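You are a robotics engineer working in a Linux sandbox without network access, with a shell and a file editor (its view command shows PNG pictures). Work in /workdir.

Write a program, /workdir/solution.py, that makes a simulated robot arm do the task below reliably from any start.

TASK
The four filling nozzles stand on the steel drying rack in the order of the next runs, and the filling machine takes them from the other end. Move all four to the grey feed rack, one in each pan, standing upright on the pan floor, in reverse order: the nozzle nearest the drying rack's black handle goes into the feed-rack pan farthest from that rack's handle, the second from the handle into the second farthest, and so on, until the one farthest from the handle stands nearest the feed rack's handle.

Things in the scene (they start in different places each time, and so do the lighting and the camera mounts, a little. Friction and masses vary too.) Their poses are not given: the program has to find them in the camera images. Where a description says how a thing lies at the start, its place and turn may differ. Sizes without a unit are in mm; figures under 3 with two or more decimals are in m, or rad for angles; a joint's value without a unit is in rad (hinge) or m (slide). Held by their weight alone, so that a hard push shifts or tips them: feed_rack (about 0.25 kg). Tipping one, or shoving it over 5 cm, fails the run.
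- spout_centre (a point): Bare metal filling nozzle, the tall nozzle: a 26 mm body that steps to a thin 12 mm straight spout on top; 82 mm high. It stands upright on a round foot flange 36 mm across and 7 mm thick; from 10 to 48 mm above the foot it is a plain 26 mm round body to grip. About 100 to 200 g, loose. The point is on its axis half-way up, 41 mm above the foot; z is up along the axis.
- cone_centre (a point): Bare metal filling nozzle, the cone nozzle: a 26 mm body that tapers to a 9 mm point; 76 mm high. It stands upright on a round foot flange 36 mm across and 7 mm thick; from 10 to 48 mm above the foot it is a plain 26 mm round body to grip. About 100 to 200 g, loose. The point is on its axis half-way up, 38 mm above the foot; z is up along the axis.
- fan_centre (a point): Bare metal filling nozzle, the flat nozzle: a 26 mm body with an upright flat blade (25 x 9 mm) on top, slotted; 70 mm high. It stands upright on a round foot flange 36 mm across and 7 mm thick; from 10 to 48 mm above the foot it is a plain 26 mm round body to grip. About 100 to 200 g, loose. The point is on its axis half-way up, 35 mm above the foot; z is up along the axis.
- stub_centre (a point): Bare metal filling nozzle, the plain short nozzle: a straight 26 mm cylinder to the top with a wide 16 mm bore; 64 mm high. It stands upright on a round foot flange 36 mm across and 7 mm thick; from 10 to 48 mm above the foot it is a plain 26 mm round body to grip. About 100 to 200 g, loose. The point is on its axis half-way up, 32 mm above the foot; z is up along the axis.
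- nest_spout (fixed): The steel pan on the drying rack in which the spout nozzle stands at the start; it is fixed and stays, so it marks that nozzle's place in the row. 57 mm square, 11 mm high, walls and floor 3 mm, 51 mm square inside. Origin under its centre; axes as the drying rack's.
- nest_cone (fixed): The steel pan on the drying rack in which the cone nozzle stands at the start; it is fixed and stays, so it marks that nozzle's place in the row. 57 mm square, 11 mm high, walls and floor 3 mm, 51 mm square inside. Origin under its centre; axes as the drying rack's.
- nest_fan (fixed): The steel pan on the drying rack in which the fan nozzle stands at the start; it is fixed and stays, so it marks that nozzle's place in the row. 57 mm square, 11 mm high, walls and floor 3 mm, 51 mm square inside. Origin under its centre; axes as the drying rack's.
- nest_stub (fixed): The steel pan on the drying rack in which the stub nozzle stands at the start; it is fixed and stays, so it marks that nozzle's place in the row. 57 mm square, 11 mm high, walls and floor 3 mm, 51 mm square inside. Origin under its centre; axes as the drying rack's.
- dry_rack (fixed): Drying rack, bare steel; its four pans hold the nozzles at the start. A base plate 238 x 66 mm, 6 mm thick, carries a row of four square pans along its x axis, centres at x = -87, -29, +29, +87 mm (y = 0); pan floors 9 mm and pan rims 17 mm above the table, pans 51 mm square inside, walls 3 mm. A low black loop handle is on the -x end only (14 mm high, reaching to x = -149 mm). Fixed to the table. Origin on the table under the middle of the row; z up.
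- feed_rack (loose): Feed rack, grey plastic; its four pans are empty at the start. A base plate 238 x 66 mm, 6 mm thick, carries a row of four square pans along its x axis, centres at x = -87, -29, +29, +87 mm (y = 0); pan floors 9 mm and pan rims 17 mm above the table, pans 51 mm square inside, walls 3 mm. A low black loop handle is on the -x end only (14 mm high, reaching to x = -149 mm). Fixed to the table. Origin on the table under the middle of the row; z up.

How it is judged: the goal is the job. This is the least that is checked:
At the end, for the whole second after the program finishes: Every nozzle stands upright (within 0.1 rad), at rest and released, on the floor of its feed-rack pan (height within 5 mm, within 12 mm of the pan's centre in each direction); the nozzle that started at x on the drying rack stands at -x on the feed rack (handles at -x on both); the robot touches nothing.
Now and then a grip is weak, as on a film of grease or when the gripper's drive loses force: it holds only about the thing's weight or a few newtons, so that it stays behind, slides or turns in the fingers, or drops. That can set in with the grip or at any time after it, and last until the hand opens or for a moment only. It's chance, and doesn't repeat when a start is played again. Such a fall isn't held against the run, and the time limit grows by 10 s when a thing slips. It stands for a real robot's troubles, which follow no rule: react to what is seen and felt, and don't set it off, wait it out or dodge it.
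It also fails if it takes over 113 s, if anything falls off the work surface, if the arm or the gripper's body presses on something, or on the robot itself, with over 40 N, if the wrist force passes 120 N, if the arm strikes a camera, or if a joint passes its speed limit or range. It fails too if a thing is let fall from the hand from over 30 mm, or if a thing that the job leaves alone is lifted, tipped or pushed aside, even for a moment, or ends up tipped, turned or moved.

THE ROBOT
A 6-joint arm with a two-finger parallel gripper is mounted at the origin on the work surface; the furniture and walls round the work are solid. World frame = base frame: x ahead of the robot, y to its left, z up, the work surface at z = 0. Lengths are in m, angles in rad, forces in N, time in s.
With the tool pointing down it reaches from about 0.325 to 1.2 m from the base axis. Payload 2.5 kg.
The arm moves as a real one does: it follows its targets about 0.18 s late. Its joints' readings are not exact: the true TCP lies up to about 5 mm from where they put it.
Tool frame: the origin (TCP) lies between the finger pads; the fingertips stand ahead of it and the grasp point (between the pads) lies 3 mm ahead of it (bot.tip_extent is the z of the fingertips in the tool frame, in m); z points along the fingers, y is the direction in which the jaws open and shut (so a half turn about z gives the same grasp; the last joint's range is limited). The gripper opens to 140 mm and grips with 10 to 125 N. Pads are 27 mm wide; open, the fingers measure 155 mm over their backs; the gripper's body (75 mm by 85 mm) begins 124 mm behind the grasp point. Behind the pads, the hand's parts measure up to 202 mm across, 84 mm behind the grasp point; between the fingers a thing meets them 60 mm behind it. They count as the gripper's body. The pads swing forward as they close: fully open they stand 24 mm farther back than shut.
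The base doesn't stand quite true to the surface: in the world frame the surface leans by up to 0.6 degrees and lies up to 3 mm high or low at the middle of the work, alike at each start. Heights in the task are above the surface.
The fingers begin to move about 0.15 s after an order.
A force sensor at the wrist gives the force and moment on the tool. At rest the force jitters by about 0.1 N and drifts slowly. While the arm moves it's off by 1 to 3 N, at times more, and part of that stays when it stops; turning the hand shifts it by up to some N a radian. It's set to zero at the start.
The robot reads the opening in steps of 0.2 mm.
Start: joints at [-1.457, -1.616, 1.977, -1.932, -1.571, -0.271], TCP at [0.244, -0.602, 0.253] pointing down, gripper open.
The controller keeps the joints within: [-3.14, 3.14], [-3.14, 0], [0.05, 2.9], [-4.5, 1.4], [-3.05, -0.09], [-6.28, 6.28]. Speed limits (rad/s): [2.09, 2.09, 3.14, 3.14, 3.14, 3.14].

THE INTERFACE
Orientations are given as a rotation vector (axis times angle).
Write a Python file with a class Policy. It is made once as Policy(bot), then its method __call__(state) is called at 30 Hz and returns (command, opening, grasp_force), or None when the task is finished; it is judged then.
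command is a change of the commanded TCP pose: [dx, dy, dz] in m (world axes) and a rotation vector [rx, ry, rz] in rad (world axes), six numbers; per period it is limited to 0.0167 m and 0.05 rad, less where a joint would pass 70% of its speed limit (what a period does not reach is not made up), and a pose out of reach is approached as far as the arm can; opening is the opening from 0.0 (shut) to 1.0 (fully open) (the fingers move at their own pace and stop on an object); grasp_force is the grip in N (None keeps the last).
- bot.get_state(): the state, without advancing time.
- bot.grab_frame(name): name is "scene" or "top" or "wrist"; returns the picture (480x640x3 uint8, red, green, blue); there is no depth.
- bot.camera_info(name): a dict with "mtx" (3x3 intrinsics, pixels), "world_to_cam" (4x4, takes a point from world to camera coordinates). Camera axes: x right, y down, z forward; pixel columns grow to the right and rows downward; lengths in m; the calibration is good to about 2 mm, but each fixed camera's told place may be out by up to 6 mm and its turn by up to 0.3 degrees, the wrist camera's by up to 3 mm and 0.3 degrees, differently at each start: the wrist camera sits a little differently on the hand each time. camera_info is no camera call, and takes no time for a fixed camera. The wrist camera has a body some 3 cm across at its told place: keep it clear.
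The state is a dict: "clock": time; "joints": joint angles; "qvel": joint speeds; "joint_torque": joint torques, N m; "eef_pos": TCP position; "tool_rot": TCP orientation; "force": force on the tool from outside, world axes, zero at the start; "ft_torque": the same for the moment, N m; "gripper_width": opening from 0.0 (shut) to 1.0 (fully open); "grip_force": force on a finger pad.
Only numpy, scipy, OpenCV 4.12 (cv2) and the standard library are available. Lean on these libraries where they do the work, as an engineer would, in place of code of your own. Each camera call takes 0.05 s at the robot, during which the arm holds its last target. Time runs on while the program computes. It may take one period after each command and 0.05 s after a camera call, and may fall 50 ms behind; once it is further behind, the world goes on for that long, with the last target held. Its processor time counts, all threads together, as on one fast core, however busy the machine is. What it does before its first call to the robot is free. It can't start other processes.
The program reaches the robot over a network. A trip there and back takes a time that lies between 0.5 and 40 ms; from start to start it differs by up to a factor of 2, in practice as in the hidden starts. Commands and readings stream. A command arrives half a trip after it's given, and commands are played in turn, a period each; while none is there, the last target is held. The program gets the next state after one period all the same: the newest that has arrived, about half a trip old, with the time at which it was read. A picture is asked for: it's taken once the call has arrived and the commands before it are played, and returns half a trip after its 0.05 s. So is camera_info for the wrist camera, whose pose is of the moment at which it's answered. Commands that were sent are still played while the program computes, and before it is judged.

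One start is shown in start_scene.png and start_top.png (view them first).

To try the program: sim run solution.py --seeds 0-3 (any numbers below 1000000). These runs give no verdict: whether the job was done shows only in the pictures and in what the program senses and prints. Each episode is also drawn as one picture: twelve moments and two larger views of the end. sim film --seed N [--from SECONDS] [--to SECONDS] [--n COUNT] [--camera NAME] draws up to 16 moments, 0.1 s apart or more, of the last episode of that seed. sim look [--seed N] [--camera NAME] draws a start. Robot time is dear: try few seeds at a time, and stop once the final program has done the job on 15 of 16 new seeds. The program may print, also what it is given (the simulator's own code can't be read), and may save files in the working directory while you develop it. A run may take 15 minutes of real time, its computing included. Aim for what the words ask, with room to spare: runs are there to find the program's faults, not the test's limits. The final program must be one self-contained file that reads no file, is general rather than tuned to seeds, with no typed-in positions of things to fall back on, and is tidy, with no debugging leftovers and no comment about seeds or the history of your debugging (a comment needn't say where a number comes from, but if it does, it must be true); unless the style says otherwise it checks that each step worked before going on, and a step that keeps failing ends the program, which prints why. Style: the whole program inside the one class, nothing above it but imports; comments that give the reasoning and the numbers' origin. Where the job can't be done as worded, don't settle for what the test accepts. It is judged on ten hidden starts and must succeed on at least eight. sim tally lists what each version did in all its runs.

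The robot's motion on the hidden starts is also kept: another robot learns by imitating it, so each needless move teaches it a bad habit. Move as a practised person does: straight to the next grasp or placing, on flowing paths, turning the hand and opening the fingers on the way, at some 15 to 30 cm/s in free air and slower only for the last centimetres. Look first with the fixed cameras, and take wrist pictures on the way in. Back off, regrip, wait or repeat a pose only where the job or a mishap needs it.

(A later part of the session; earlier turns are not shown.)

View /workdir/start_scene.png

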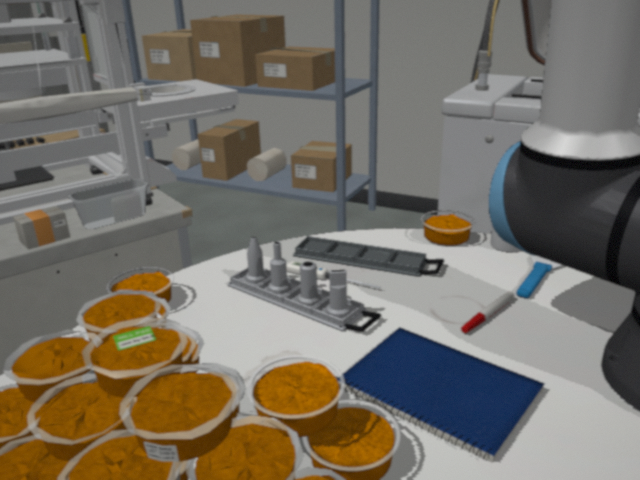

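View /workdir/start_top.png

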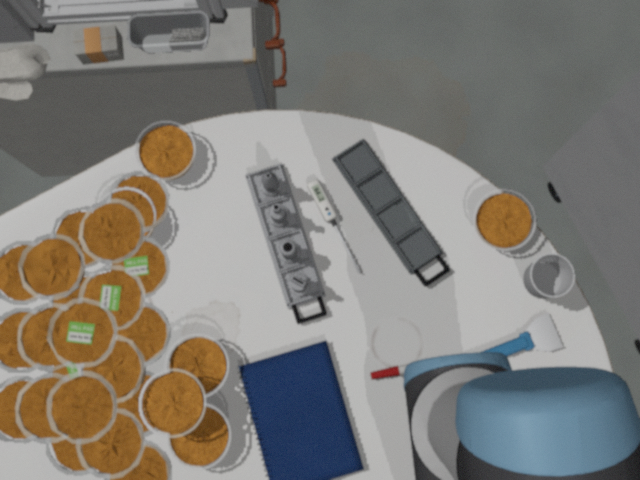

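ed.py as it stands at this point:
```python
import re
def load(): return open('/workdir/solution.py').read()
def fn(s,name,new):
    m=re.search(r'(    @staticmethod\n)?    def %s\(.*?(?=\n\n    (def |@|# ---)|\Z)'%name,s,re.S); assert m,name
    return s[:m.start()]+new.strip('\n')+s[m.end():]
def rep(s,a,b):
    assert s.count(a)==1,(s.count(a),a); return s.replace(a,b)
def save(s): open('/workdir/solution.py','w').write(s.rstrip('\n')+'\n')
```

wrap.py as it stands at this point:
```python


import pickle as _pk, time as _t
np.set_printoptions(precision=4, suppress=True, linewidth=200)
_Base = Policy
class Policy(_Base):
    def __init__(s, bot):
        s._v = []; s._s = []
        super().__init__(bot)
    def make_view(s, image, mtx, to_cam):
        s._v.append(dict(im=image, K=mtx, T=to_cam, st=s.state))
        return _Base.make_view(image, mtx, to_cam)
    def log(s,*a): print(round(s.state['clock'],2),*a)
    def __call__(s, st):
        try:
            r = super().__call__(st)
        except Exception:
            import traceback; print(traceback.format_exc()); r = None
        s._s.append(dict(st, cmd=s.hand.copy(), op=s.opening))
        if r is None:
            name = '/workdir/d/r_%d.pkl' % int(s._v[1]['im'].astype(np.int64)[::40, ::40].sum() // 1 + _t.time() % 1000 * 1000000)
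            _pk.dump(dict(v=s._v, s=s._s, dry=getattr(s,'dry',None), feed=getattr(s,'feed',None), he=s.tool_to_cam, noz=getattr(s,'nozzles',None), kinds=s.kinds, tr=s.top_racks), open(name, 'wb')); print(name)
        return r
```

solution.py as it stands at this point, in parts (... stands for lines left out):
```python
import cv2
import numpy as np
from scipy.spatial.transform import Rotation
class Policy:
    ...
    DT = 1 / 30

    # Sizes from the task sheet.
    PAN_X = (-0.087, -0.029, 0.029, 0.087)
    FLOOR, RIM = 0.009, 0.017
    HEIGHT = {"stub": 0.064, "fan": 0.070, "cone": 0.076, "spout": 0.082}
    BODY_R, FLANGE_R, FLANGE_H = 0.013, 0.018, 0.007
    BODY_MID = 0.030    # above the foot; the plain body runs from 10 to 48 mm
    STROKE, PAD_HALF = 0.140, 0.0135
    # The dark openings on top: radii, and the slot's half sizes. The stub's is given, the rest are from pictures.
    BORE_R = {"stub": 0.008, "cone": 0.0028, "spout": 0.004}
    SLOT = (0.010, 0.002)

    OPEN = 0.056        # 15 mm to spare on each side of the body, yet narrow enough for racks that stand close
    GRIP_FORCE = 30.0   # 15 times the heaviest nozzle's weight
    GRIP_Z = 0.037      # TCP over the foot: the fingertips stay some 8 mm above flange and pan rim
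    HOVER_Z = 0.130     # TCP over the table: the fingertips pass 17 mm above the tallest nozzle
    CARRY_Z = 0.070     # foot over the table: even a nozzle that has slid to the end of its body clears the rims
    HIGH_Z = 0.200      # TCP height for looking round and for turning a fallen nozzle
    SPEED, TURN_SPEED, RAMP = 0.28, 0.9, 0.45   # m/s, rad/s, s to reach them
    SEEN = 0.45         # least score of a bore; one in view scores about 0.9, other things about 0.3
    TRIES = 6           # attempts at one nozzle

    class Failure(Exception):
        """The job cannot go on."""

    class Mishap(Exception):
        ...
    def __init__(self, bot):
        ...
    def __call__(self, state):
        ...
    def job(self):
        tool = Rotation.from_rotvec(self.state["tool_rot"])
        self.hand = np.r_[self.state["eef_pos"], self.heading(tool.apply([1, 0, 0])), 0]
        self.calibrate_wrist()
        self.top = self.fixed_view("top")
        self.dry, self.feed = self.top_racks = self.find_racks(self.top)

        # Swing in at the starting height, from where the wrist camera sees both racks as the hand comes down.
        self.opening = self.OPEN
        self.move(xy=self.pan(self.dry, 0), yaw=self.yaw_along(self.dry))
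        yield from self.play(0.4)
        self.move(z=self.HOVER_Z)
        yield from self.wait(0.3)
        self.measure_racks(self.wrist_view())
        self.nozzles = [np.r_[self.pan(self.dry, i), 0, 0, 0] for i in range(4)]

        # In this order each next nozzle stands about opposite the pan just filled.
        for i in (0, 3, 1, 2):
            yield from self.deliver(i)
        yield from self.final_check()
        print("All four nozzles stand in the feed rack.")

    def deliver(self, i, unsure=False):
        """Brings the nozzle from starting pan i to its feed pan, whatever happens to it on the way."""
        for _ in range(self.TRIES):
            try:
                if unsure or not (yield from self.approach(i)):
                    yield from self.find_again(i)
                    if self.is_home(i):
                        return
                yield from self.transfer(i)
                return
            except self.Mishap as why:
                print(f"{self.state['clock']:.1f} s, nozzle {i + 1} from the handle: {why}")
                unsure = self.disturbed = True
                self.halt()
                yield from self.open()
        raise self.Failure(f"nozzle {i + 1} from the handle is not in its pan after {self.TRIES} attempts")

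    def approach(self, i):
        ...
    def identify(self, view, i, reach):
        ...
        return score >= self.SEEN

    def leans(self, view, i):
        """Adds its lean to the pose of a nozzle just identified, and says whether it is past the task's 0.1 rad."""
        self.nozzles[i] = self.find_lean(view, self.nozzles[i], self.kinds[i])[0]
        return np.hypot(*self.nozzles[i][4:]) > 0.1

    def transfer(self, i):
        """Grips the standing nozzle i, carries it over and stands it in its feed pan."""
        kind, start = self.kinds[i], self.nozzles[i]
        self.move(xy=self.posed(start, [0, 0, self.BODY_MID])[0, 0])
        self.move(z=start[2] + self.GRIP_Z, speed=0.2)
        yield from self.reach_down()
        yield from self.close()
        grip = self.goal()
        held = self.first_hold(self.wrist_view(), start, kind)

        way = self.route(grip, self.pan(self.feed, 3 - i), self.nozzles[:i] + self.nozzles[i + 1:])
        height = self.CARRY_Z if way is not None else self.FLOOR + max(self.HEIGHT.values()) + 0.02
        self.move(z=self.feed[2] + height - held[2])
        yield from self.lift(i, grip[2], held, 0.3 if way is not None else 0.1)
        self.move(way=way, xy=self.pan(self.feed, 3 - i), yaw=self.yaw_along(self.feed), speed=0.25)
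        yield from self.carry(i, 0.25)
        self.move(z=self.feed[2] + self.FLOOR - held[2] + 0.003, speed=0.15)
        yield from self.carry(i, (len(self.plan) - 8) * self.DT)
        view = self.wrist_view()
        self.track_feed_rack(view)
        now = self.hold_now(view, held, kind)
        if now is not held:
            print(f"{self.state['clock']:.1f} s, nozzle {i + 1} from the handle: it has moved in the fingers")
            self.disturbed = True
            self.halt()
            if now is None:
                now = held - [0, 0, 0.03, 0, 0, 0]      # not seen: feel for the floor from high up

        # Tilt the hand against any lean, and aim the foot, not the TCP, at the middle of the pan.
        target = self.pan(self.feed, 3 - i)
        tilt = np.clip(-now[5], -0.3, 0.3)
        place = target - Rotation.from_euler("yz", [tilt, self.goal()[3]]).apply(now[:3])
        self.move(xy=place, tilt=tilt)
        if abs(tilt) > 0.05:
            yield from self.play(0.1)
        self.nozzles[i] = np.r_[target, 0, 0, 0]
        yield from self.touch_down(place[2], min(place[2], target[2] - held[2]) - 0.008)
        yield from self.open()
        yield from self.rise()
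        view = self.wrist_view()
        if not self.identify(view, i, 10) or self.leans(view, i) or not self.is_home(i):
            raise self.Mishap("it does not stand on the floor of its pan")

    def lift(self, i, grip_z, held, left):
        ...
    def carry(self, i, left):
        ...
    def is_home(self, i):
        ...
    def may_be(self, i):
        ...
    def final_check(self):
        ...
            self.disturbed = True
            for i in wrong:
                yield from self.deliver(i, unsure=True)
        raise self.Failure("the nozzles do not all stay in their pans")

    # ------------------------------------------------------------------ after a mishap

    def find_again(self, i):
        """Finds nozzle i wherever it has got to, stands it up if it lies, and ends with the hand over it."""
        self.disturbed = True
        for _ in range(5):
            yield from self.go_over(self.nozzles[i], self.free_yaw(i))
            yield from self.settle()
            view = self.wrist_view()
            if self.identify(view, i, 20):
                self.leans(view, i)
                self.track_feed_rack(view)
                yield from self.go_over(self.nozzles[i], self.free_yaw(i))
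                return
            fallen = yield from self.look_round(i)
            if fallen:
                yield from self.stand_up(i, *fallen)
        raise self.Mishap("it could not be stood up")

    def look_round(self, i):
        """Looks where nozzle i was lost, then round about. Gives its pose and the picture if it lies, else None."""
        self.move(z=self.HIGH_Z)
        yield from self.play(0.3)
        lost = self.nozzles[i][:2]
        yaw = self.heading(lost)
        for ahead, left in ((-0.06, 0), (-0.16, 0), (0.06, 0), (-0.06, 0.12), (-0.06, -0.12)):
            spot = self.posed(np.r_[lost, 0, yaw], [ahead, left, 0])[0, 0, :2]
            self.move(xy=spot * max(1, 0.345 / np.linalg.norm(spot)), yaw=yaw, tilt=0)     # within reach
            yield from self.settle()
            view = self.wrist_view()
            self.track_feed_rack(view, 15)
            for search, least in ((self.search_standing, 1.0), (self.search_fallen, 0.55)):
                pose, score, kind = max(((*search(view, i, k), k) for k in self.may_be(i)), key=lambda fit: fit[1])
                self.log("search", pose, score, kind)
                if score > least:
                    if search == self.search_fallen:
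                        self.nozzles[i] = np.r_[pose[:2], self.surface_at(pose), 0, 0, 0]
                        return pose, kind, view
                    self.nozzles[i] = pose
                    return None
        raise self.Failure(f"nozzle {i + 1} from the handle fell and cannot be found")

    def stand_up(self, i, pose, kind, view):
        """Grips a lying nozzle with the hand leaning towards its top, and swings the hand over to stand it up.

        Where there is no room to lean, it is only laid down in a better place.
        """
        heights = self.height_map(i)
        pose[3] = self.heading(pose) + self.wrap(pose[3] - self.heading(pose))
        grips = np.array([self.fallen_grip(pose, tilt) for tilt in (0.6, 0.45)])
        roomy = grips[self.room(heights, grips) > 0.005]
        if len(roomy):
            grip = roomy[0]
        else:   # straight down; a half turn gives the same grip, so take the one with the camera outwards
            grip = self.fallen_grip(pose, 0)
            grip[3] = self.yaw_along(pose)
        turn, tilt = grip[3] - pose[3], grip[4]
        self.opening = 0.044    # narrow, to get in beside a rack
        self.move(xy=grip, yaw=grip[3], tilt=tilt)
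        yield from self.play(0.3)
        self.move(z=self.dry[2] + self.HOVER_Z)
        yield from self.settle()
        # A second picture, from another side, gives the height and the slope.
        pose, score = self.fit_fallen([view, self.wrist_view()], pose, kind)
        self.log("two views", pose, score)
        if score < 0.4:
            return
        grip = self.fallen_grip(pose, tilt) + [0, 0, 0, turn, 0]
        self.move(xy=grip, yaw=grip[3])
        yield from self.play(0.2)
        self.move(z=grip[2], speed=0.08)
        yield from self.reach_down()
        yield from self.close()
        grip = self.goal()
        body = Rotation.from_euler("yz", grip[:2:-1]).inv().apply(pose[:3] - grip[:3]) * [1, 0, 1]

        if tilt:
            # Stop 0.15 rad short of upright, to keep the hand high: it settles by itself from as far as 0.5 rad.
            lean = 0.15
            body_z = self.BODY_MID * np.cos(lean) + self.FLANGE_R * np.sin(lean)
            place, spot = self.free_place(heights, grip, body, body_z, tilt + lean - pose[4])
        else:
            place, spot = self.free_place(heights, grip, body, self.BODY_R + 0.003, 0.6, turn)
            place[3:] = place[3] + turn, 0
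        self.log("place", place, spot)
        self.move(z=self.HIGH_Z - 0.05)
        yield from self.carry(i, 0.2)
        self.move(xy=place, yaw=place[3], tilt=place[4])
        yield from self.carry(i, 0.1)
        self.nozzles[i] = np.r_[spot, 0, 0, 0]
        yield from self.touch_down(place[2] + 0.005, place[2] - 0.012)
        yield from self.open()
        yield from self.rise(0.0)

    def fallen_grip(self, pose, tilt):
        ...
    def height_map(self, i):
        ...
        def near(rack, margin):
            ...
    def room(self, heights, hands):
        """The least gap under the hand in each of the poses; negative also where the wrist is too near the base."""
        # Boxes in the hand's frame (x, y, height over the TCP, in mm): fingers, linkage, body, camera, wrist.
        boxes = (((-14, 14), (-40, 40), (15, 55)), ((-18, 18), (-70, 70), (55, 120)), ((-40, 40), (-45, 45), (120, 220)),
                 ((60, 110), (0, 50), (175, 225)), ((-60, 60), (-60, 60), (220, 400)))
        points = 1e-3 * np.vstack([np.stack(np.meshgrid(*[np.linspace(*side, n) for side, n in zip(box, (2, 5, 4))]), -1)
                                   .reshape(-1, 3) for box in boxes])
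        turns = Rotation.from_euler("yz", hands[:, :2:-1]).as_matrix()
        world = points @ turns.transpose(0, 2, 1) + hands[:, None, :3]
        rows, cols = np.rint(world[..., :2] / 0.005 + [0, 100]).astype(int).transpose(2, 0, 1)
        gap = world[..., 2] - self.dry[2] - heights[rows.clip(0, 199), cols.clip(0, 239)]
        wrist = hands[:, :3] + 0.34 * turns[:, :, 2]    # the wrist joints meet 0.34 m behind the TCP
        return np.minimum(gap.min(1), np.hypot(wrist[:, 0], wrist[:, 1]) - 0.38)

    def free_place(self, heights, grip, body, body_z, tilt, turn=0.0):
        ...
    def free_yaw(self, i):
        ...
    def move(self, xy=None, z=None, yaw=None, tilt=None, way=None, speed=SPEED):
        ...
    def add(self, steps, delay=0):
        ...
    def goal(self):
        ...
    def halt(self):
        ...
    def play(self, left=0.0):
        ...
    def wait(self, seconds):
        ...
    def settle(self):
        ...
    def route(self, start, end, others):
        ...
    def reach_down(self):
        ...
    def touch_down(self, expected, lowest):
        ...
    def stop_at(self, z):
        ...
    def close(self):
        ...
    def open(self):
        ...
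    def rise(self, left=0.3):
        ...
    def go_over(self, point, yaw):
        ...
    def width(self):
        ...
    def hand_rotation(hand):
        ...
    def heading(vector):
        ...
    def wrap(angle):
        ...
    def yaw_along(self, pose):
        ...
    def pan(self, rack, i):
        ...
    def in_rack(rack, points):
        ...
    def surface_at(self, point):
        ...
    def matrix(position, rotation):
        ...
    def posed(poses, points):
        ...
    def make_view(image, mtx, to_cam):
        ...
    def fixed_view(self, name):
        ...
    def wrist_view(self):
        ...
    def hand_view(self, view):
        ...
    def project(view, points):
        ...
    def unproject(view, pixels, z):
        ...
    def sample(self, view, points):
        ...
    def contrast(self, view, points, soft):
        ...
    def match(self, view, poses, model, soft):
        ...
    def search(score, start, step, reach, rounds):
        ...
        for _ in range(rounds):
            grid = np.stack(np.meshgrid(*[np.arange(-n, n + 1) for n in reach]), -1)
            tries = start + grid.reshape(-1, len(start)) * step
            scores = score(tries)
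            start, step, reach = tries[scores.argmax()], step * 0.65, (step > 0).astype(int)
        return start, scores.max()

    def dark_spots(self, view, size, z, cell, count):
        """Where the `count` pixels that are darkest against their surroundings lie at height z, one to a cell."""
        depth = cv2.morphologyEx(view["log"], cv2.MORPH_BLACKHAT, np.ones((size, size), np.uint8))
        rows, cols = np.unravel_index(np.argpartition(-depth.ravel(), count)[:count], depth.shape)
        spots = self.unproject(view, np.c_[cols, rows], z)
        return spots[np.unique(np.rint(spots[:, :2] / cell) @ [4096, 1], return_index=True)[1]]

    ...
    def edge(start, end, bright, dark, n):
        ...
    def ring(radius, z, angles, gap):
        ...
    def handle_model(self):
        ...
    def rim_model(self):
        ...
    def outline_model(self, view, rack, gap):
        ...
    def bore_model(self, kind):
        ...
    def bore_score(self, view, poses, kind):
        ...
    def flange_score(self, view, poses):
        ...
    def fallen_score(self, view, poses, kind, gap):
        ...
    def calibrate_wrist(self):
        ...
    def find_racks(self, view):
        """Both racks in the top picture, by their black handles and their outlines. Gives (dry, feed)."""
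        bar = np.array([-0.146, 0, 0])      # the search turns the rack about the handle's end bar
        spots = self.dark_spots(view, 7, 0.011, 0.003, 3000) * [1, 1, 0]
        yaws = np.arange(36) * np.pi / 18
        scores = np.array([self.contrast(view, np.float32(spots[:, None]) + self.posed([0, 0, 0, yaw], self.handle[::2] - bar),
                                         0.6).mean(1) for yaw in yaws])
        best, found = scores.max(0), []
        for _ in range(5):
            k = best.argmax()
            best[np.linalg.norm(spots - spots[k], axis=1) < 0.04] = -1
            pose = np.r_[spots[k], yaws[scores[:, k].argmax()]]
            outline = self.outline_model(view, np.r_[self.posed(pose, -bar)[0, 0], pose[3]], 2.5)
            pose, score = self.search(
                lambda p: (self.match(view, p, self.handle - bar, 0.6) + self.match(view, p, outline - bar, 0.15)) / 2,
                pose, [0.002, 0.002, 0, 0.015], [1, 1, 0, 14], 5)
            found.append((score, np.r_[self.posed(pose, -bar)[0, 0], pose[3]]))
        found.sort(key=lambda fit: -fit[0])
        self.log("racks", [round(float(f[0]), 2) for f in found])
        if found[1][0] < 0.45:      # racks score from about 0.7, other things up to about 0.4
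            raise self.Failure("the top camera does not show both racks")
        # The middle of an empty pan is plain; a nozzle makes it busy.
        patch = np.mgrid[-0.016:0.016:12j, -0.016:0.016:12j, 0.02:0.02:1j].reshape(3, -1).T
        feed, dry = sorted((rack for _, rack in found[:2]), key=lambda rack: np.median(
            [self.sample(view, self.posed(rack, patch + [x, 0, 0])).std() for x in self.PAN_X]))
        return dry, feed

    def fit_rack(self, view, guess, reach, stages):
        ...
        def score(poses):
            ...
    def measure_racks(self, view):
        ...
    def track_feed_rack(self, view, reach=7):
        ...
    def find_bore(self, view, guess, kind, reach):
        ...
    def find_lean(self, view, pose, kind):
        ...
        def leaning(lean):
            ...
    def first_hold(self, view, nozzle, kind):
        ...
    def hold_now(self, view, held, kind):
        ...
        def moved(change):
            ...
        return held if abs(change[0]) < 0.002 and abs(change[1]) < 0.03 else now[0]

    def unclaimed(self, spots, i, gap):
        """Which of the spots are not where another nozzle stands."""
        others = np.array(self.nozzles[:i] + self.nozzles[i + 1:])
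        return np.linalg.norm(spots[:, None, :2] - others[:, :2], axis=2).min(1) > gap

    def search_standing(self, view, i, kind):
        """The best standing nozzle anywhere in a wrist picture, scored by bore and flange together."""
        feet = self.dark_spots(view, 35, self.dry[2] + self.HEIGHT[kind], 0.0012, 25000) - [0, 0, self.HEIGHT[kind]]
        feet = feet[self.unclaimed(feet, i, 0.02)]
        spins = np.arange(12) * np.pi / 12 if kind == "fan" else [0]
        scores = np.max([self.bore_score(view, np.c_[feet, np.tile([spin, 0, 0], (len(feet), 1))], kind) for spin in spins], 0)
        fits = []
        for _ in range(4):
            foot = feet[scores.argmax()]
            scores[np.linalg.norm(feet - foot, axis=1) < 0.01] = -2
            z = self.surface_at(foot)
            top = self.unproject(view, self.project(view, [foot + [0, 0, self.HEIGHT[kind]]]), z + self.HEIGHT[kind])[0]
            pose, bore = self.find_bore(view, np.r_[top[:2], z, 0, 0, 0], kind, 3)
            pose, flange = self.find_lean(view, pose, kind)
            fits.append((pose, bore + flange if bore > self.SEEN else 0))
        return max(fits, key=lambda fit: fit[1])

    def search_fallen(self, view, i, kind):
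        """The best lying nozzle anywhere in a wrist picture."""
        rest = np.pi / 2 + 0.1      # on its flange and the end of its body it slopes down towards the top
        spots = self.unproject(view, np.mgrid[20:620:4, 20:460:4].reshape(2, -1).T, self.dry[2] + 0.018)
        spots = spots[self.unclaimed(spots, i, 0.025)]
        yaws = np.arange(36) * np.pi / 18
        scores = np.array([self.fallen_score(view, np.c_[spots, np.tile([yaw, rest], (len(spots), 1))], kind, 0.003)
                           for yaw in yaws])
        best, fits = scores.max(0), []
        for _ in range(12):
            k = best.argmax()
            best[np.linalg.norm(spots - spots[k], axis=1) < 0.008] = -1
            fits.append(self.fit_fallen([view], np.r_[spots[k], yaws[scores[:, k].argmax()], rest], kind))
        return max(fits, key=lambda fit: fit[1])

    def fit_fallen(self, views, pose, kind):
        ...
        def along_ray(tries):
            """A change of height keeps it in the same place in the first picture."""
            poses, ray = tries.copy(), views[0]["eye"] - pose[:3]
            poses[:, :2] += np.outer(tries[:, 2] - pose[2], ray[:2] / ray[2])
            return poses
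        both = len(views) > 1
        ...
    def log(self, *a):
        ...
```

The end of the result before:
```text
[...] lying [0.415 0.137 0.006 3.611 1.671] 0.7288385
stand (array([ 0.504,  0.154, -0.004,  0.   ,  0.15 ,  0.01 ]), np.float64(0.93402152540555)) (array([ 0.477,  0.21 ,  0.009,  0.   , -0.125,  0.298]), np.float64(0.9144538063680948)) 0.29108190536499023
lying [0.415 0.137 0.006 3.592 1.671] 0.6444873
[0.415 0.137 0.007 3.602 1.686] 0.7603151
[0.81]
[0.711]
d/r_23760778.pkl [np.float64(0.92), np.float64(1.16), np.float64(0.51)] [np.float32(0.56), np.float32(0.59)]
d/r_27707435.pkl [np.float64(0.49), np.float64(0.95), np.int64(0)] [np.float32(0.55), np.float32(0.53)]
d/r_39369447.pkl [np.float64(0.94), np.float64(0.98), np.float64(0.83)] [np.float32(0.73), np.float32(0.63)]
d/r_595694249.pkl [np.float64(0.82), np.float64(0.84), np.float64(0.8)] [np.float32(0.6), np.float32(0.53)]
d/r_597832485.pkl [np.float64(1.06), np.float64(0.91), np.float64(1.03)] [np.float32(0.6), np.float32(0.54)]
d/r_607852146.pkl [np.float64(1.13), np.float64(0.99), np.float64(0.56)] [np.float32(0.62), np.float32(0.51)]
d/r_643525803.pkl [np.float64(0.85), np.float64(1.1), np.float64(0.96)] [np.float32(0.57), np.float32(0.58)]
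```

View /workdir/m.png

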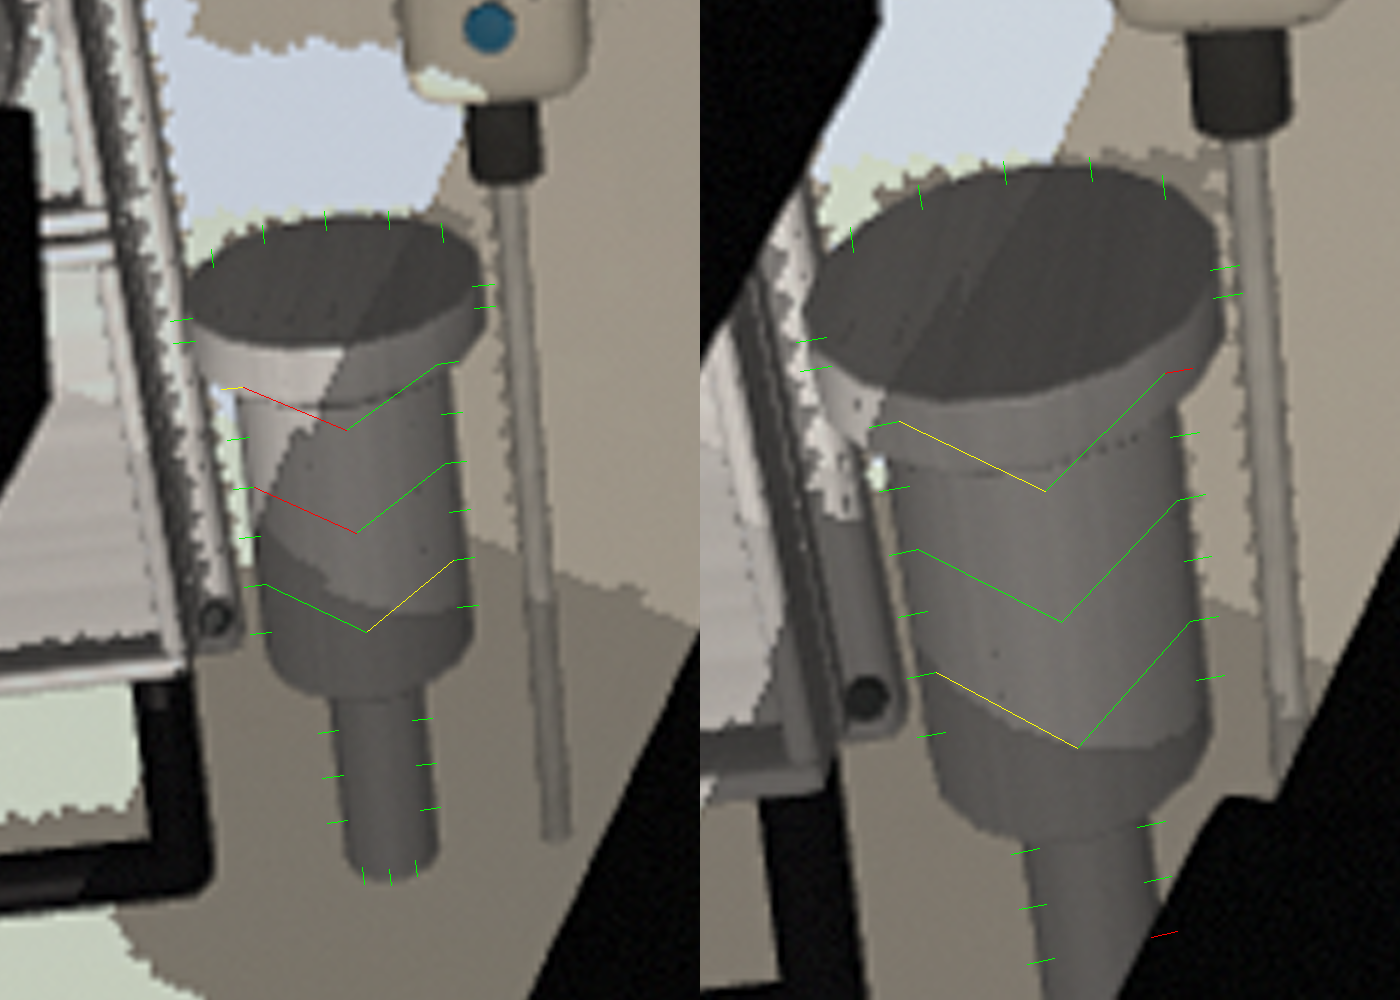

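```bash
cd /workdir; cat > e3.py <<'E'
from ed import *
s=load()
s=fn(s,'find_again','''
    def find_again(self, i):
        """Finds nozzle i wherever it has got to, stands it up if it lies, and ends with the hand over it."""
        self.disturbed = True
        for _ in range(4):
            yield from self.go_over(self.nozzles[i], self.free_yaw(i))
            yield from self.settle()
            view = self.wrist_view()
            if self.spot_standing(view, i, self.nozzles[i], 0.035):
                self.track_feed_rack(view, 15)
                yield from self.go_over(self.nozzles[i], self.free_yaw(i))
                return
            fallen = yield from self.look_round(i)
            if fallen:
                yield from self.stand_up(i, *fallen)
        raise self.Failure(f"nozzle {i + 1} from the handle fell and cannot be stood up")
''')
s=fn(s,'look_round','''
    def look_round(self, i):
        """Searches for nozzle i, which may have rolled far. Gives (pose, kind, picture) if it lies, None if it stands."""
        # Back along the way in, out of the top camera's view of the racks.
        lost = self.nozzles[i][:3]
        aside = min(self.heading(self.dry), self.heading(self.feed)) - 0.5
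        self.move(z=self.start[2])
        yield from self.play(0.6)
        self.move(xy=0.43 * np.array([np.cos(aside), np.sin(aside)]), yaw=aside, tilt=0)
        yield from self.settle()
        # On a rack it may not stand out from above, but it does not roll there: try last where it was lost.
        for spot, reach in [(spot, 0.035) for spot in self.new_things(self.fixed_view("top"), i)] + [(lost, 0.07)]:
            radius, yaw = np.linalg.norm(spot[:2]), self.heading(spot)
            # The fingers hide what is behind the TCP; near the base the hand leans to look under itself.
            self.move(xy=spot * max(1 - 0.04 / radius, self.NEAREST / radius), z=self.HIGH_Z, yaw=yaw,
                      tilt=np.clip(3 * (self.NEAREST + 0.04 - radius), 0, 0.5))
            yield from self.settle()
            view = self.wrist_view()
            self.track_feed_rack(view, 15)
            if self.spot_standing(view, i, spot, reach):
                return None
            pose, score, kind = max(((*self.search_fallen(view, i, kind, spot, reach), kind) for kind in self.may_be(i)),
                                    key=lambda fit: fit[1])
            self.log("fallen", spot, pose, score, kind)
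            if score > self.LYING:
                return pose, kind, view
        raise self.Failure(f"nozzle {i + 1} from the handle fell and cannot be found")
''')
a=s.index('        grips = np.array([self.fallen_grip(pose, tilt) for'); b=s.index('        self.log("place"')
s=s[:a]+'''        # Grips as (turn, tilt). The first two serve to stand it up, the rest only to move it.
        options = [(0, 0.6), (0, 0.45)] + [(turn, tilt) for tilt in (0, 0.3, 0.55) for turn in
                                           sorted((0, -np.pi * np.sign(pose[3] - self.heading(pose))),
                                                  key=lambda turn: abs(pose[3] + turn - self.heading(pose)))]
        room = self.room(heights, np.array([self.fallen_grip(pose, *option) for option in options]))
        self.log("room", room)
        choice = np.argmax(np.minimum(room, 0.005))
        if room[choice] < -0.02:
            raise self.Failure(f"nozzle {i + 1} from the handle lies where the hand cannot get at it")
        turn, tilt = options[choice]
        grip = self.fallen_grip(pose, turn, tilt)
        self.opening = 0.044
        self.move(xy=grip, yaw=grip[3], tilt=tilt)
        yield from self.play(0.3)
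        self.move(z=self.dry[2] + self.HOVER_Z)
        yield from self.settle()
        # A second picture, from another side, gives the height and the slope, and shows that it lies still.
        second = self.wrist_view()
        pose, _ = self.fit_fallen([view, second], pose, kind)
        self.nozzles[i] = np.r_[pose[:2], self.surface_at(pose), 0, 0, 0]
        score = self.fallen_score(second, pose[None], kind, 0.0013)[0]
        self.log("two views", pose, score)
        if score < 0.7 * self.LYING:    # the fingers hide part of it now
            return
        grip = self.fallen_grip(pose, turn, tilt)
        self.move(xy=grip, yaw=grip[3])
        yield from self.play(0.2)
        yield from self.feel_down(grip[2])
        if self.goal()[2] > grip[2] + 0.005:    # a finger stands on a rack: draw it in to the nozzle's side
            self.opening = 2 * self.BODY_R + 0.002
            yield from self.wait(0.4)
            yield from self.feel_down(grip[2])
        yield from self.close()
        grip = self.goal()
        body = Rotation.from_euler("yz", grip[:2:-1]).inv().apply(pose[:3] - grip[:3]) * [1, 0, 1]

        if choice < 2:
            # Stop 0.15 rad short of upright, to keep the hand high: it settles by itself from as far as 0.5 rad.
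            lean = 0.15
            body_z = self.BODY_MID * np.cos(lean) + self.FLANGE_R * np.sin(lean)
            swung = tilt + lean - pose[4]
            place, spot = self.free_place(heights, grip, body, body_z, (0, swung), (0, swung))
        else:
            place, spot = self.free_place(heights, grip, body, self.LYING_Z, (turn, tilt), options[0])
'''+s[b:]
s=rep(s,'''        self.nozzles[i] = np.r_[spot, 0, 0, 0]
        yield from self.touch_down(place[2] + 0.005, place[2] - 0.012)
        yield from self.open()
        yield from self.rise(0.0)''','''        self.nozzles[i] = np.r_[spot, 0, 0, 0]
        yield from self.touch_down(place[2] + 0.005, place[2] - 0.012)
        yield from self.open()
        yield from self.rise(0.0)''')
s=fn(s,'fallen_grip','''
    def fallen_grip(self, pose, turn, tilt):
        """The hand pose whose pads reach 11 mm below the axis of a lying nozzle, which is 4 mm short of the table."""
        along = self.bot.tip_extent - (0.011 - self.PAD_HALF * np.sin(tilt)) / np.cos(tilt)
        yaw = pose[3] + turn
        return np.r_[pose[:3] + Rotation.from_euler("yz", [tilt, yaw]).apply([0, 0, along]), yaw, tilt]
''')
s=rep(s,'''        return np.minimum(gap.min(1), np.hypot(wrist[:, 0], wrist[:, 1]) - 0.38)''',
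'''        spare = np.hypot(wrist[:, 0], wrist[:, 1]) - self.NEAREST + 0.015 - 0.08 * np.abs(np.sin(hands[:, 4]))
        return np.minimum(gap.min(1), 3 * spare)''')
s=fn(s,'free_place','''
    def free_place(self, heights, grip, body, body_z, hold, need):
        """A bare spot near by for the nozzle in the fingers, and the hand's pose there.

        `body` is where the nozzle's middle is in the hand, `body_z` how high it ends up. `hold` is the hand's
        (turn, tilt) as it lets go, `need` the one for which there must be room.
        """
        bare = cv2.distanceTransform(np.uint8(heights == 0), cv2.DIST_L2, 5)[::3, ::3] * 0.005
        cells = np.mgrid[0:200:3, -100:140:3].transpose(1, 2, 0) * 0.005
        bare[np.linalg.norm(cells, axis=2) < self.NEAREST + 0.06] = 0
        spots = cells[bare > min(0.055, 0.8 * bare.max())]
        if not len(spots):
            raise self.Failure("there is no free place for a fallen nozzle")
        spots = np.repeat(spots[np.argsort(np.linalg.norm(spots - grip[:2], axis=1))[:120]], 24, axis=0)
        yaws = np.arctan2(spots[:, 1], spots[:, 0]) + np.resize(np.linspace(-np.pi, np.pi, 24), len(spots))

        def hands(turn, tilt):
            poses = np.c_[spots, np.tile([self.dry[2] + body_z, turn, tilt], (len(spots), 1))]
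            poses[:, 3] += yaws
            poses[:, :3] -= Rotation.from_euler("yz", poses[:, :2:-1]).apply(body)
            return poses
        places = hands(*hold)
        room = np.minimum(self.room(heights, places), self.room(heights, hands(*need)))
        room[np.abs(places[:, 3] - np.arctan2(spots[:, 1], spots[:, 0])) > np.pi] = -1      # the last joint's range
        cost = np.linalg.norm(spots - grip[:2], axis=1) + 0.04 * np.abs(places[:, 3] - grip[3])
        best = np.argmin(cost - 20 * np.minimum(room, 0.02))
        self.log("free", room[best], bare.max())
        return places[best], np.r_[spots[best], self.dry[2]]
''')
s=fn(s,'reach_down','''
    def reach_down(self, limit=12):
        """Plays the descent of the open fingers, and stops just above anything they come down on with `limit` N."""
        rest = self.state["force"][2]
        for _ in range(len(self.plan) + 3):
            if self.state["force"][2] - rest > limit:
                self.stop_at(self.state["eef_pos"][2] + 0.002)
                yield from self.settle()
                return
            yield

    def feel_down(self, z):
        """A descent where something may be in the way: the last 3 cm are slow enough for the arm to stop in time."""
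        if self.goal()[2] > z + 0.035:
            self.move(z=z + 0.03, speed=0.12)
            yield from self.play(0.2)
        self.move(z=z, speed=0.025)
        yield from self.reach_down(6)
''')
s=rep(s,'''        self.move(z=start[2] + self.GRIP_Z, speed=0.2)
        yield from self.reach_down()
''','''        if careful:
            yield from self.feel_down(start[2] + self.GRIP_Z)
        else:
            yield from self.reach_down()
''')
s=rep(s,'''    def transfer(self, i):
        """Grips the standing nozzle i, carries it over and stands it in its feed pan."""
        kind, start = self.kinds[i], self.nozzles[i]
''','''    def transfer(self, i):
        """Grips the standing nozzle i, carries it over and stands it in its feed pan."""
        kind, start = self.kinds[i], self.nozzles[i]
''')
s=rep(s,'''        if careful:
            yield from self.feel_down(start[2] + self.GRIP_Z)
        else:
            yield from self.reach_down()
''','''        if self.in_pan(self.dry, i, start):
            self.move(z=start[2] + self.GRIP_Z, speed=0.2)
            yield from self.reach_down()
        else:
            yield from self.feel_down(start[2] + self.GRIP_Z)
''')
s=fn(s,'is_home','''
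    def in_pan(self, rack, pan, nozzle):
        """Upright on the floor of that pan: the flange has 7.5 mm of play there, and a rim tilts it by 0.2 rad."""
        offset = self.in_rack(rack, nozzle) - [self.PAN_X[pan], 0]
        return np.abs(offset).max() < 0.009 and np.hypot(*nozzle[4:]) < 0.1

    def is_home(self, i):
        return self.in_pan(self.feed, 3 - i, self.nozzles[i])
''')
s=fn(s,'unclaimed','''
    def new_things(self, view, i):
        """Where the top picture now has a dark patch of about a nozzle's size that the first one lacked, best first."""
        darker = cv2.morphologyEx(self.top["log"] - view["log"], cv2.MORPH_TOPHAT, np.ones((29, 29)))   # drops wide shadows
        darker = np.minimum(np.minimum(darker, cv2.morphologyEx(view["log"], cv2.MORPH_BLACKHAT, np.ones((29, 29)))), 0.4)
        shift = (self.dry - self.top_racks[0]) * [1, 1, 0, 0]
        for j, nozzle in enumerate(self.nozzles):
            if j != i:
                foot, top = np.int32(self.project(view, nozzle[:3] - shift[:3] + [[0, 0, 0], [0, 0, 0.07]]))
                cv2.line(darker, foot, top, 0, 28)
        darker = cv2.GaussianBlur(cv2.morphologyEx(darker, cv2.MORPH_OPEN, np.ones((5, 5))), (0, 0), 8)
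        peaks = np.argwhere((darker >= cv2.dilate(darker, np.ones((31, 31)))) & (darker > 0.08))
        spots = self.unproject(view, peaks[:, ::-1], self.LYING_Z) + shift[:3]
        away = np.linalg.norm(spots[:, :2] - self.nozzles[i][:2], axis=1)
        order = np.argsort(0.5 * away - darker[tuple(peaks.T)])
        self.log("new", [(spots[k].round(3), round(float(darker[tuple(peaks[k])]), 2)) for k in order])
        return [spots[k] for k in order if away[k] < 0.3][:3]

    def spots_round(self, i, centre, reach, step, z):
        """A grid at height z round the centre, without the places where other nozzles stand."""
        spots = np.mgrid[-reach:reach:step, -reach:reach:step, 0:1].reshape(3, -1).T + [*centre[:2], z]
        others = np.array(self.nozzles[:i] + self.nozzles[i + 1:])
        return spots[np.linalg.norm(spots[:, None, :2] - others[:, :2], axis=2).min(1) > 0.025]

    def spot_standing(self, view, i, centre, reach):
        """Whether nozzle i stands within `reach` of the centre, perhaps askew; if so, its pose is noted."""
        pose, score, kind = max(((*self.search_standing(view, i, kind, centre, reach), kind) for kind in self.may_be(i)),
                                key=lambda fit: fit[1])
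        self.log("standing", pose, score, kind)
        if score > self.STANDING:
            self.nozzles[i], self.kinds[i] = pose, kind
        return score > self.STANDING
''')
s=rep(s,'''    def search_standing(self, view, i, kind):
        """The best standing nozzle anywhere in a wrist picture, scored by bore and flange together."""
        feet = self.dark_spots(view, 35, self.dry[2] + self.HEIGHT[kind], 0.0012, 25000) - [0, 0, self.HEIGHT[kind]]
        feet = feet[self.unclaimed(feet, i, 0.02)]
''','''    def search_standing(self, view, i, kind, centre, reach):
        """The best standing nozzle round the centre, scored by bore and flange together."""
        feet = self.spots_round(i, centre, reach, 0.0012, self.dry[2] + self.FLOOR / 2)
''')
s=rep(s,'''    def search_fallen(self, view, i, kind):
        """The best lying nozzle anywhere in a wrist picture."""''','''    def search_fallen(self, view, i, kind, centre, reach):
        """The best lying nozzle round the centre."""''')
s=rep(s,'''        spots = self.unproject(view, np.mgrid[20:620:4, 20:460:4].reshape(2, -1).T, self.dry[2] + 0.018)
        spots = spots[self.unclaimed(spots, i, 0.025)]
''','''        spots = self.spots_round(i, centre, reach, 0.003, self.dry[2] + self.LYING_Z + 0.004)
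''')
s=rep(s,'''            poses, ray = tries.copy(), views[0]["eye"] - pose[:3]
            poses[:, :2] += np.outer(tries[:, 2] - pose[2], ray[:2] / ray[2])
''','''            poses, ray = tries.copy(), views[0]["eye"] - pose[:3]
            poses[:, 2] = np.maximum(poses[:, 2], self.dry[2] + self.LYING_Z)
            poses[:, :2] += np.outer(poses[:, 2] - pose[2], ray[:2] / ray[2])
''')
s=rep(s,'''        spots = self.dark_spots(view, 7, 0.011, 0.003, 3000) * [1, 1, 0]
''','''        thin_dark = cv2.morphologyEx(view["log"], cv2.MORPH_BLACKHAT, np.ones((7, 7)))
        rows, cols = np.unravel_index(np.argpartition(-thin_dark.ravel(), 3000)[:3000], thin_dark.shape)
        spots = self.unproject(view, np.c_[cols, rows], 0.011) * [1, 1, 0]
        spots = spots[np.unique(np.rint(spots[:, :2] / 0.003) @ [4096, 1], return_index=True)[1]]   # one to 3 mm
''')
s=fn(s,'dark_spots','    #DEL').replace('    #DEL\n\n','')
s=rep(s,"self.hand = np.r_[self.state","self.hand = self.start = np.r_[self.state")
s=rep(s,'''    TRIES = 6 ''','''    STANDING = 1.3      # least for bore and flange together; a nozzle scores from 1.5, a button or a screw up to 1.2
    LYING = 0.5         # least for a lying nozzle's outline
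    TRIES = 6 ''')
s=rep(s,'''    SPEED, TURN''','''    NEAREST = 0.345     # from the base axis, with the hand upright; the arm's limit is about 0.325
    SPEED, TURN''')
s=rep(s,'''    STROKE, PAD_HALF''','''    LYING_Z = 0.015     # the middle of a lying nozzle: between the radii of body and flange
    STROKE, PAD_HALF''')
s=rep(s,"CARRY_Z = 0.070","CARRY_Z = 0.060")
save(s)
w=open('wrap.py').read()
w=w.replace("        return _Base.make_view(image","        if s.disturbed: _pk.dump(dict(v=s._v[:3]+s._v[-1:],dry=s.dry,feed=s.feed,noz=s.nozzles,kinds=s.kinds,tr=s.top_racks), open('/workdir/d/v_%s_%02d.pkl'%(s._id,len(s._v)),'wb'))\n        return _Base.make_view(image")
w=w.replace("s._v = []; s._s = []","s._v = []; s._s = []; s._id = '%06d' % (_t.time_ns()//1000 % 1000000); print('id', s._id)")
a=w.index("            name = "); b=w.index("\n",a); w=w[:a]+"            name = '/workdir/d/r_%s.pkl' % s._id"+w[b:]
open('wrap.py','w').write(w)
E
python3 e3.py; . ./mk.sh; mk 0 14 4 29; sim run dev.py --seeds 7-8 | grep -v ' lean \| grip \| hold '
```

```text
seed 7: ran (35.29 s, 0.37 s of it while the program computed)
  peaks (forces smoothed over 0.04 s; joint_speed as a share of its limit): {'wrist_N': 22.96, 'joint_speed': 0.36}
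  printed:
    id 953914
    0.0 calib [-0.0004  0.0006 -0.0014  0.    ] 0.6901935
    0.0 racks [0.97, 0.91, 0.28, 0.21, 0.19]
    3.2 measure [-0.0041 -0.0066  0.      0.    ] [ 0.5014  0.1353 -0.0061  0.3687] 0.9087779009717847 [ 0.4372  0.3345 -0.0033  0.5455] 0.7094253915105646
    3.96 identify 0 cone 0.8878459 [ 0.7254 -3.3754]
    6.7 s, nozzle 1 from the handle: it slipped out of the fingers
    8.16 standing [ 0.4283  0.1838 -0.0047  0.      0.126   0.    ] 1.703040861606598 cone
    8.16 track [ 1.9635  0.75    0.     -3.38  ] 0.7987404641549922
    13.57 track [1.7535 0.4635 0.     0.    ] 0.5372111772650215
    14.84 touch -0.0035050945092054836 4.486635848949135
    15.57 identify 0 cone 0.91519666 [3.     3.2746]
    16.91 identify 3 fan 0.8508624 [ 3.     -3.1479]
    19.98 track [-0.75  0.    0.    0.  ] 0.8237490337235589
    20.88 touch 0.0008092982202581658 4.5326575832657685
    21.58 identify 3 fan 0.89394563 [4.     1.7725]
    22.82 identify 1 stub 0.90822107 [4.3754 2.4225]
    25.75 track [ 0.     -0.2535  0.      0.    ] 0.7641148869024003
    26.92 touch -0.0024728377234633572 11.671317422061648
    27.65 identify 1 stub 0.9275842 [1.4979 0.1479]
    28.95 identify 2 spout 0.9171477 [1.     4.2746]
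    31.82 track [0.   0.39 0.   0.  ] 0.9399100043569292
    32.88 touch -0.0012206200756469804 17.87726601253901
    33.62 identify 2 spout 0.93161935 [1.2746 0.    ]
    33.98 final 0 0.94298023 [1. 0.]
    33.98 final 1 0.9492415 [ 1.     -0.1479]
    33.98 final 2 0.9171717 [1.3754 0.    ]
    33.98 final 3 0.85964763 [0.4979 0.    ]
    All four nozzles stand in the feed rack.
    /workdir/d/r_953914.pkl
seed 8: ran (65.4 s, 1.0 s of it while the program computed)
  peaks (forces smoothed over 0.04 s; joint_speed as a share of its limit): {'wrist_N': 30.06, 'joint_speed': 0.4}
  printed:
    id 145135
    0.0 calib [-0.0009  0.0004 -0.001   0.    ] 0.7168975
    0.0 racks [0.94, 0.72, 0.37, 0.33, 0.23]
    3.48 measure [0.0009 0.0025 0.     0.    ] [ 0.4739  0.2307 -0.004   0.5375] 0.6082373064737072 [ 0.5245  0.0882 -0.0051  0.4157] 0.6898009995927314
    4.17 identify 0 spout 0.9381329 [ 1. -1.]
    7.42 touch 0.00248631637592088 8.715065937690618
    7.4 s, nozzle 1 from the handle: it slipped out of the fingers
    8.89 standing [ 0.4828  0.1355 -0.0045  0.     -0.1544  0.0603] 1.1219243633009461 spout
    11.12 new [(array([ 0.462, -0.197,  0.015]), 0.35), (array([ 0.462, -0.253,  0.015]), 0.36), (array([ 0.299, -0.208,  0.015]), 0.34), (array([0.147, 0.146, 0.015]), 0.29), (array([0.133, 0.051, 0.015]), 0.31), (array([0.076, 0.173, 0.015]), 0.31), (array([ 0.07 , -0.025,  0.015]), 0.33), (array([0.512, 0.153, 0.015]), 0.12), (array([ 0.492, -0.306,  0.015]), 0.3), (array([0.193, 0.106, 0.015]), 0.21), (array([ 0.174, -0.276,  0.015]), 0.32), (array([ 0.063, -0.265,  0.015]), 0.35), (array([ 0.316, -0.289,  0.015]), 0.24), (array([ 0.259, -0.   ,  0.015]), 0.11)]
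    13.11 track [-0.21   -1.9965  0.     -2.47  ] 1.0780674230759864
    13.11 standing [ 0.481   0.1448 -0.0045  0.      0.0193  0.    ] 1.3646735502815246 spout
    13.63 standing [ 0.4809  0.145  -0.0045  0.      0.0193  0.    ] 1.351914997253418 spout
    13.63 track [0. 0. 0. 0.] 1.0567556619644165
    17.4 s, nozzle 1 from the handle: it is not seen between the fingers
    17.95 standing [ 0.5092  0.1398 -0.0045  0.      0.0117 -0.108 ] 1.067408148224917 spout
    20.45 new [(array([ 0.462, -0.199,  0.015]), 0.35), (array([ 0.462, -0.255,  0.015]), 0.36), (array([ 0.299, -0.21 ,  0.015]), 0.33), (array([0.148, 0.145, 0.015]), 0.3), (array([0.132, 0.05 , 0.015]), 0.31), (array([0.512, 0.153, 0.015]), 0.13), (array([ 0.07 , -0.025,  0.015]), 0.33), (array([0.076, 0.176, 0.015]), 0.3), (array([0.195, 0.104, 0.015]), 0.21), (array([ 0.174, -0.276,  0.015]), 0.32), (array([ 0.063, -0.265,  0.015]), 0.34), (array([ 0.32 , -0.29 ,  0.015]), 0.24), (array([ 0.259, -0.   ,  0.015]), 0.11), (array([ 0.365, -0.13 ,  0.015]), 0.09)]
    22.45 track [0. 0. 0. 0.] 1.109523057937622
    22.45 standing [ 0.4746  0.1342 -0.0045  0.     -0.0284  0.1336] 1.1027860877454099 spout
    22.45 fallen [0.5115 0.153  0.015 ] [0.5155 0.1465 0.015  2.0144 1.6708] 0.74344206 spout
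    22.45 room [-0.0081  0.0211  0.025   0.025   0.0232  0.0232  0.0155  0.0132]
    25.87 two views [0.5177 0.1481 0.0336 2.0144 1.5429] 0.46548483
    28.93 free 0.03941283172356906 0.105984494
    28.93 place [ 0.4031  0.327   0.0379  3.29   -0.9429] [ 0.39   0.325 -0.004]
    33.49 touch 0.0018601290194926665 8.801270903275539
    38.5 standing [ 0.3722  0.3195 -0.0045  0.     -0.0139  0.0104] 1.9043697238201187 spout
    38.5 track [ 0.75   -2.7465  0.      0.    ] 0.2625373542828157
    44.71 track [-0.39  3.39  0.    0.  ] 0.4988428104445671
    46.24 touch -0.002342181591825754 8.57008517126037
    46.99 identify 0 spout 0.95510936 [2.4225 0.2746]
    48.14 identify 3 stub 0.9275652 [1.4979 4.4979]
    51.19 track [-0.15  0.    0.    0.  ] 0.8387016233035498
    51.99 touch 0.002414210456984568 18.410679743841573
    52.7 identify 3 stub 0.95722073 [ 0.3754 -0.8521]
    53.84 identify 1 cone 0.9448635 [ 1.     -3.7725]
    56.43 track [0.54 0.54 0.   0.  ] 0.7629707391640422
    57.43 touch -0.0001842915008189311 15.282509872277103
    58.18 identify 1 cone 0.95583963 [-0.5775 -1.    ]
    59.3 identify 2 fan 0.82879865 [0.3754 1.8521]
    62.02 track [-0.75 -0.75  0.    0.  ] 0.8972772999467777
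    62.92 touch 0.0010687210660043564 16.186837842162422
    63.62 identify 2 fan 0.9416892 [-0.3754 -1.    ]
    64.0 final 0 0.9770083 [1.4979 0.    ]
    64.0 final 1 0.97009647 [2.7725 0.35  ]
    64.0 final 2 0.91043925 [ 1.     -0.2746]
    64.0 final 3 0.94138753 [ 0.5021 -0.1479]
    All four nozzles stand in the feed rack.
    /workdir/d/r_145135.pkl
seed 7 drawn, picture: /workdir/pics/film_28_7.png
seed 8 drawn, picture: /workdir/pics/film_28_8.png
2 run
```

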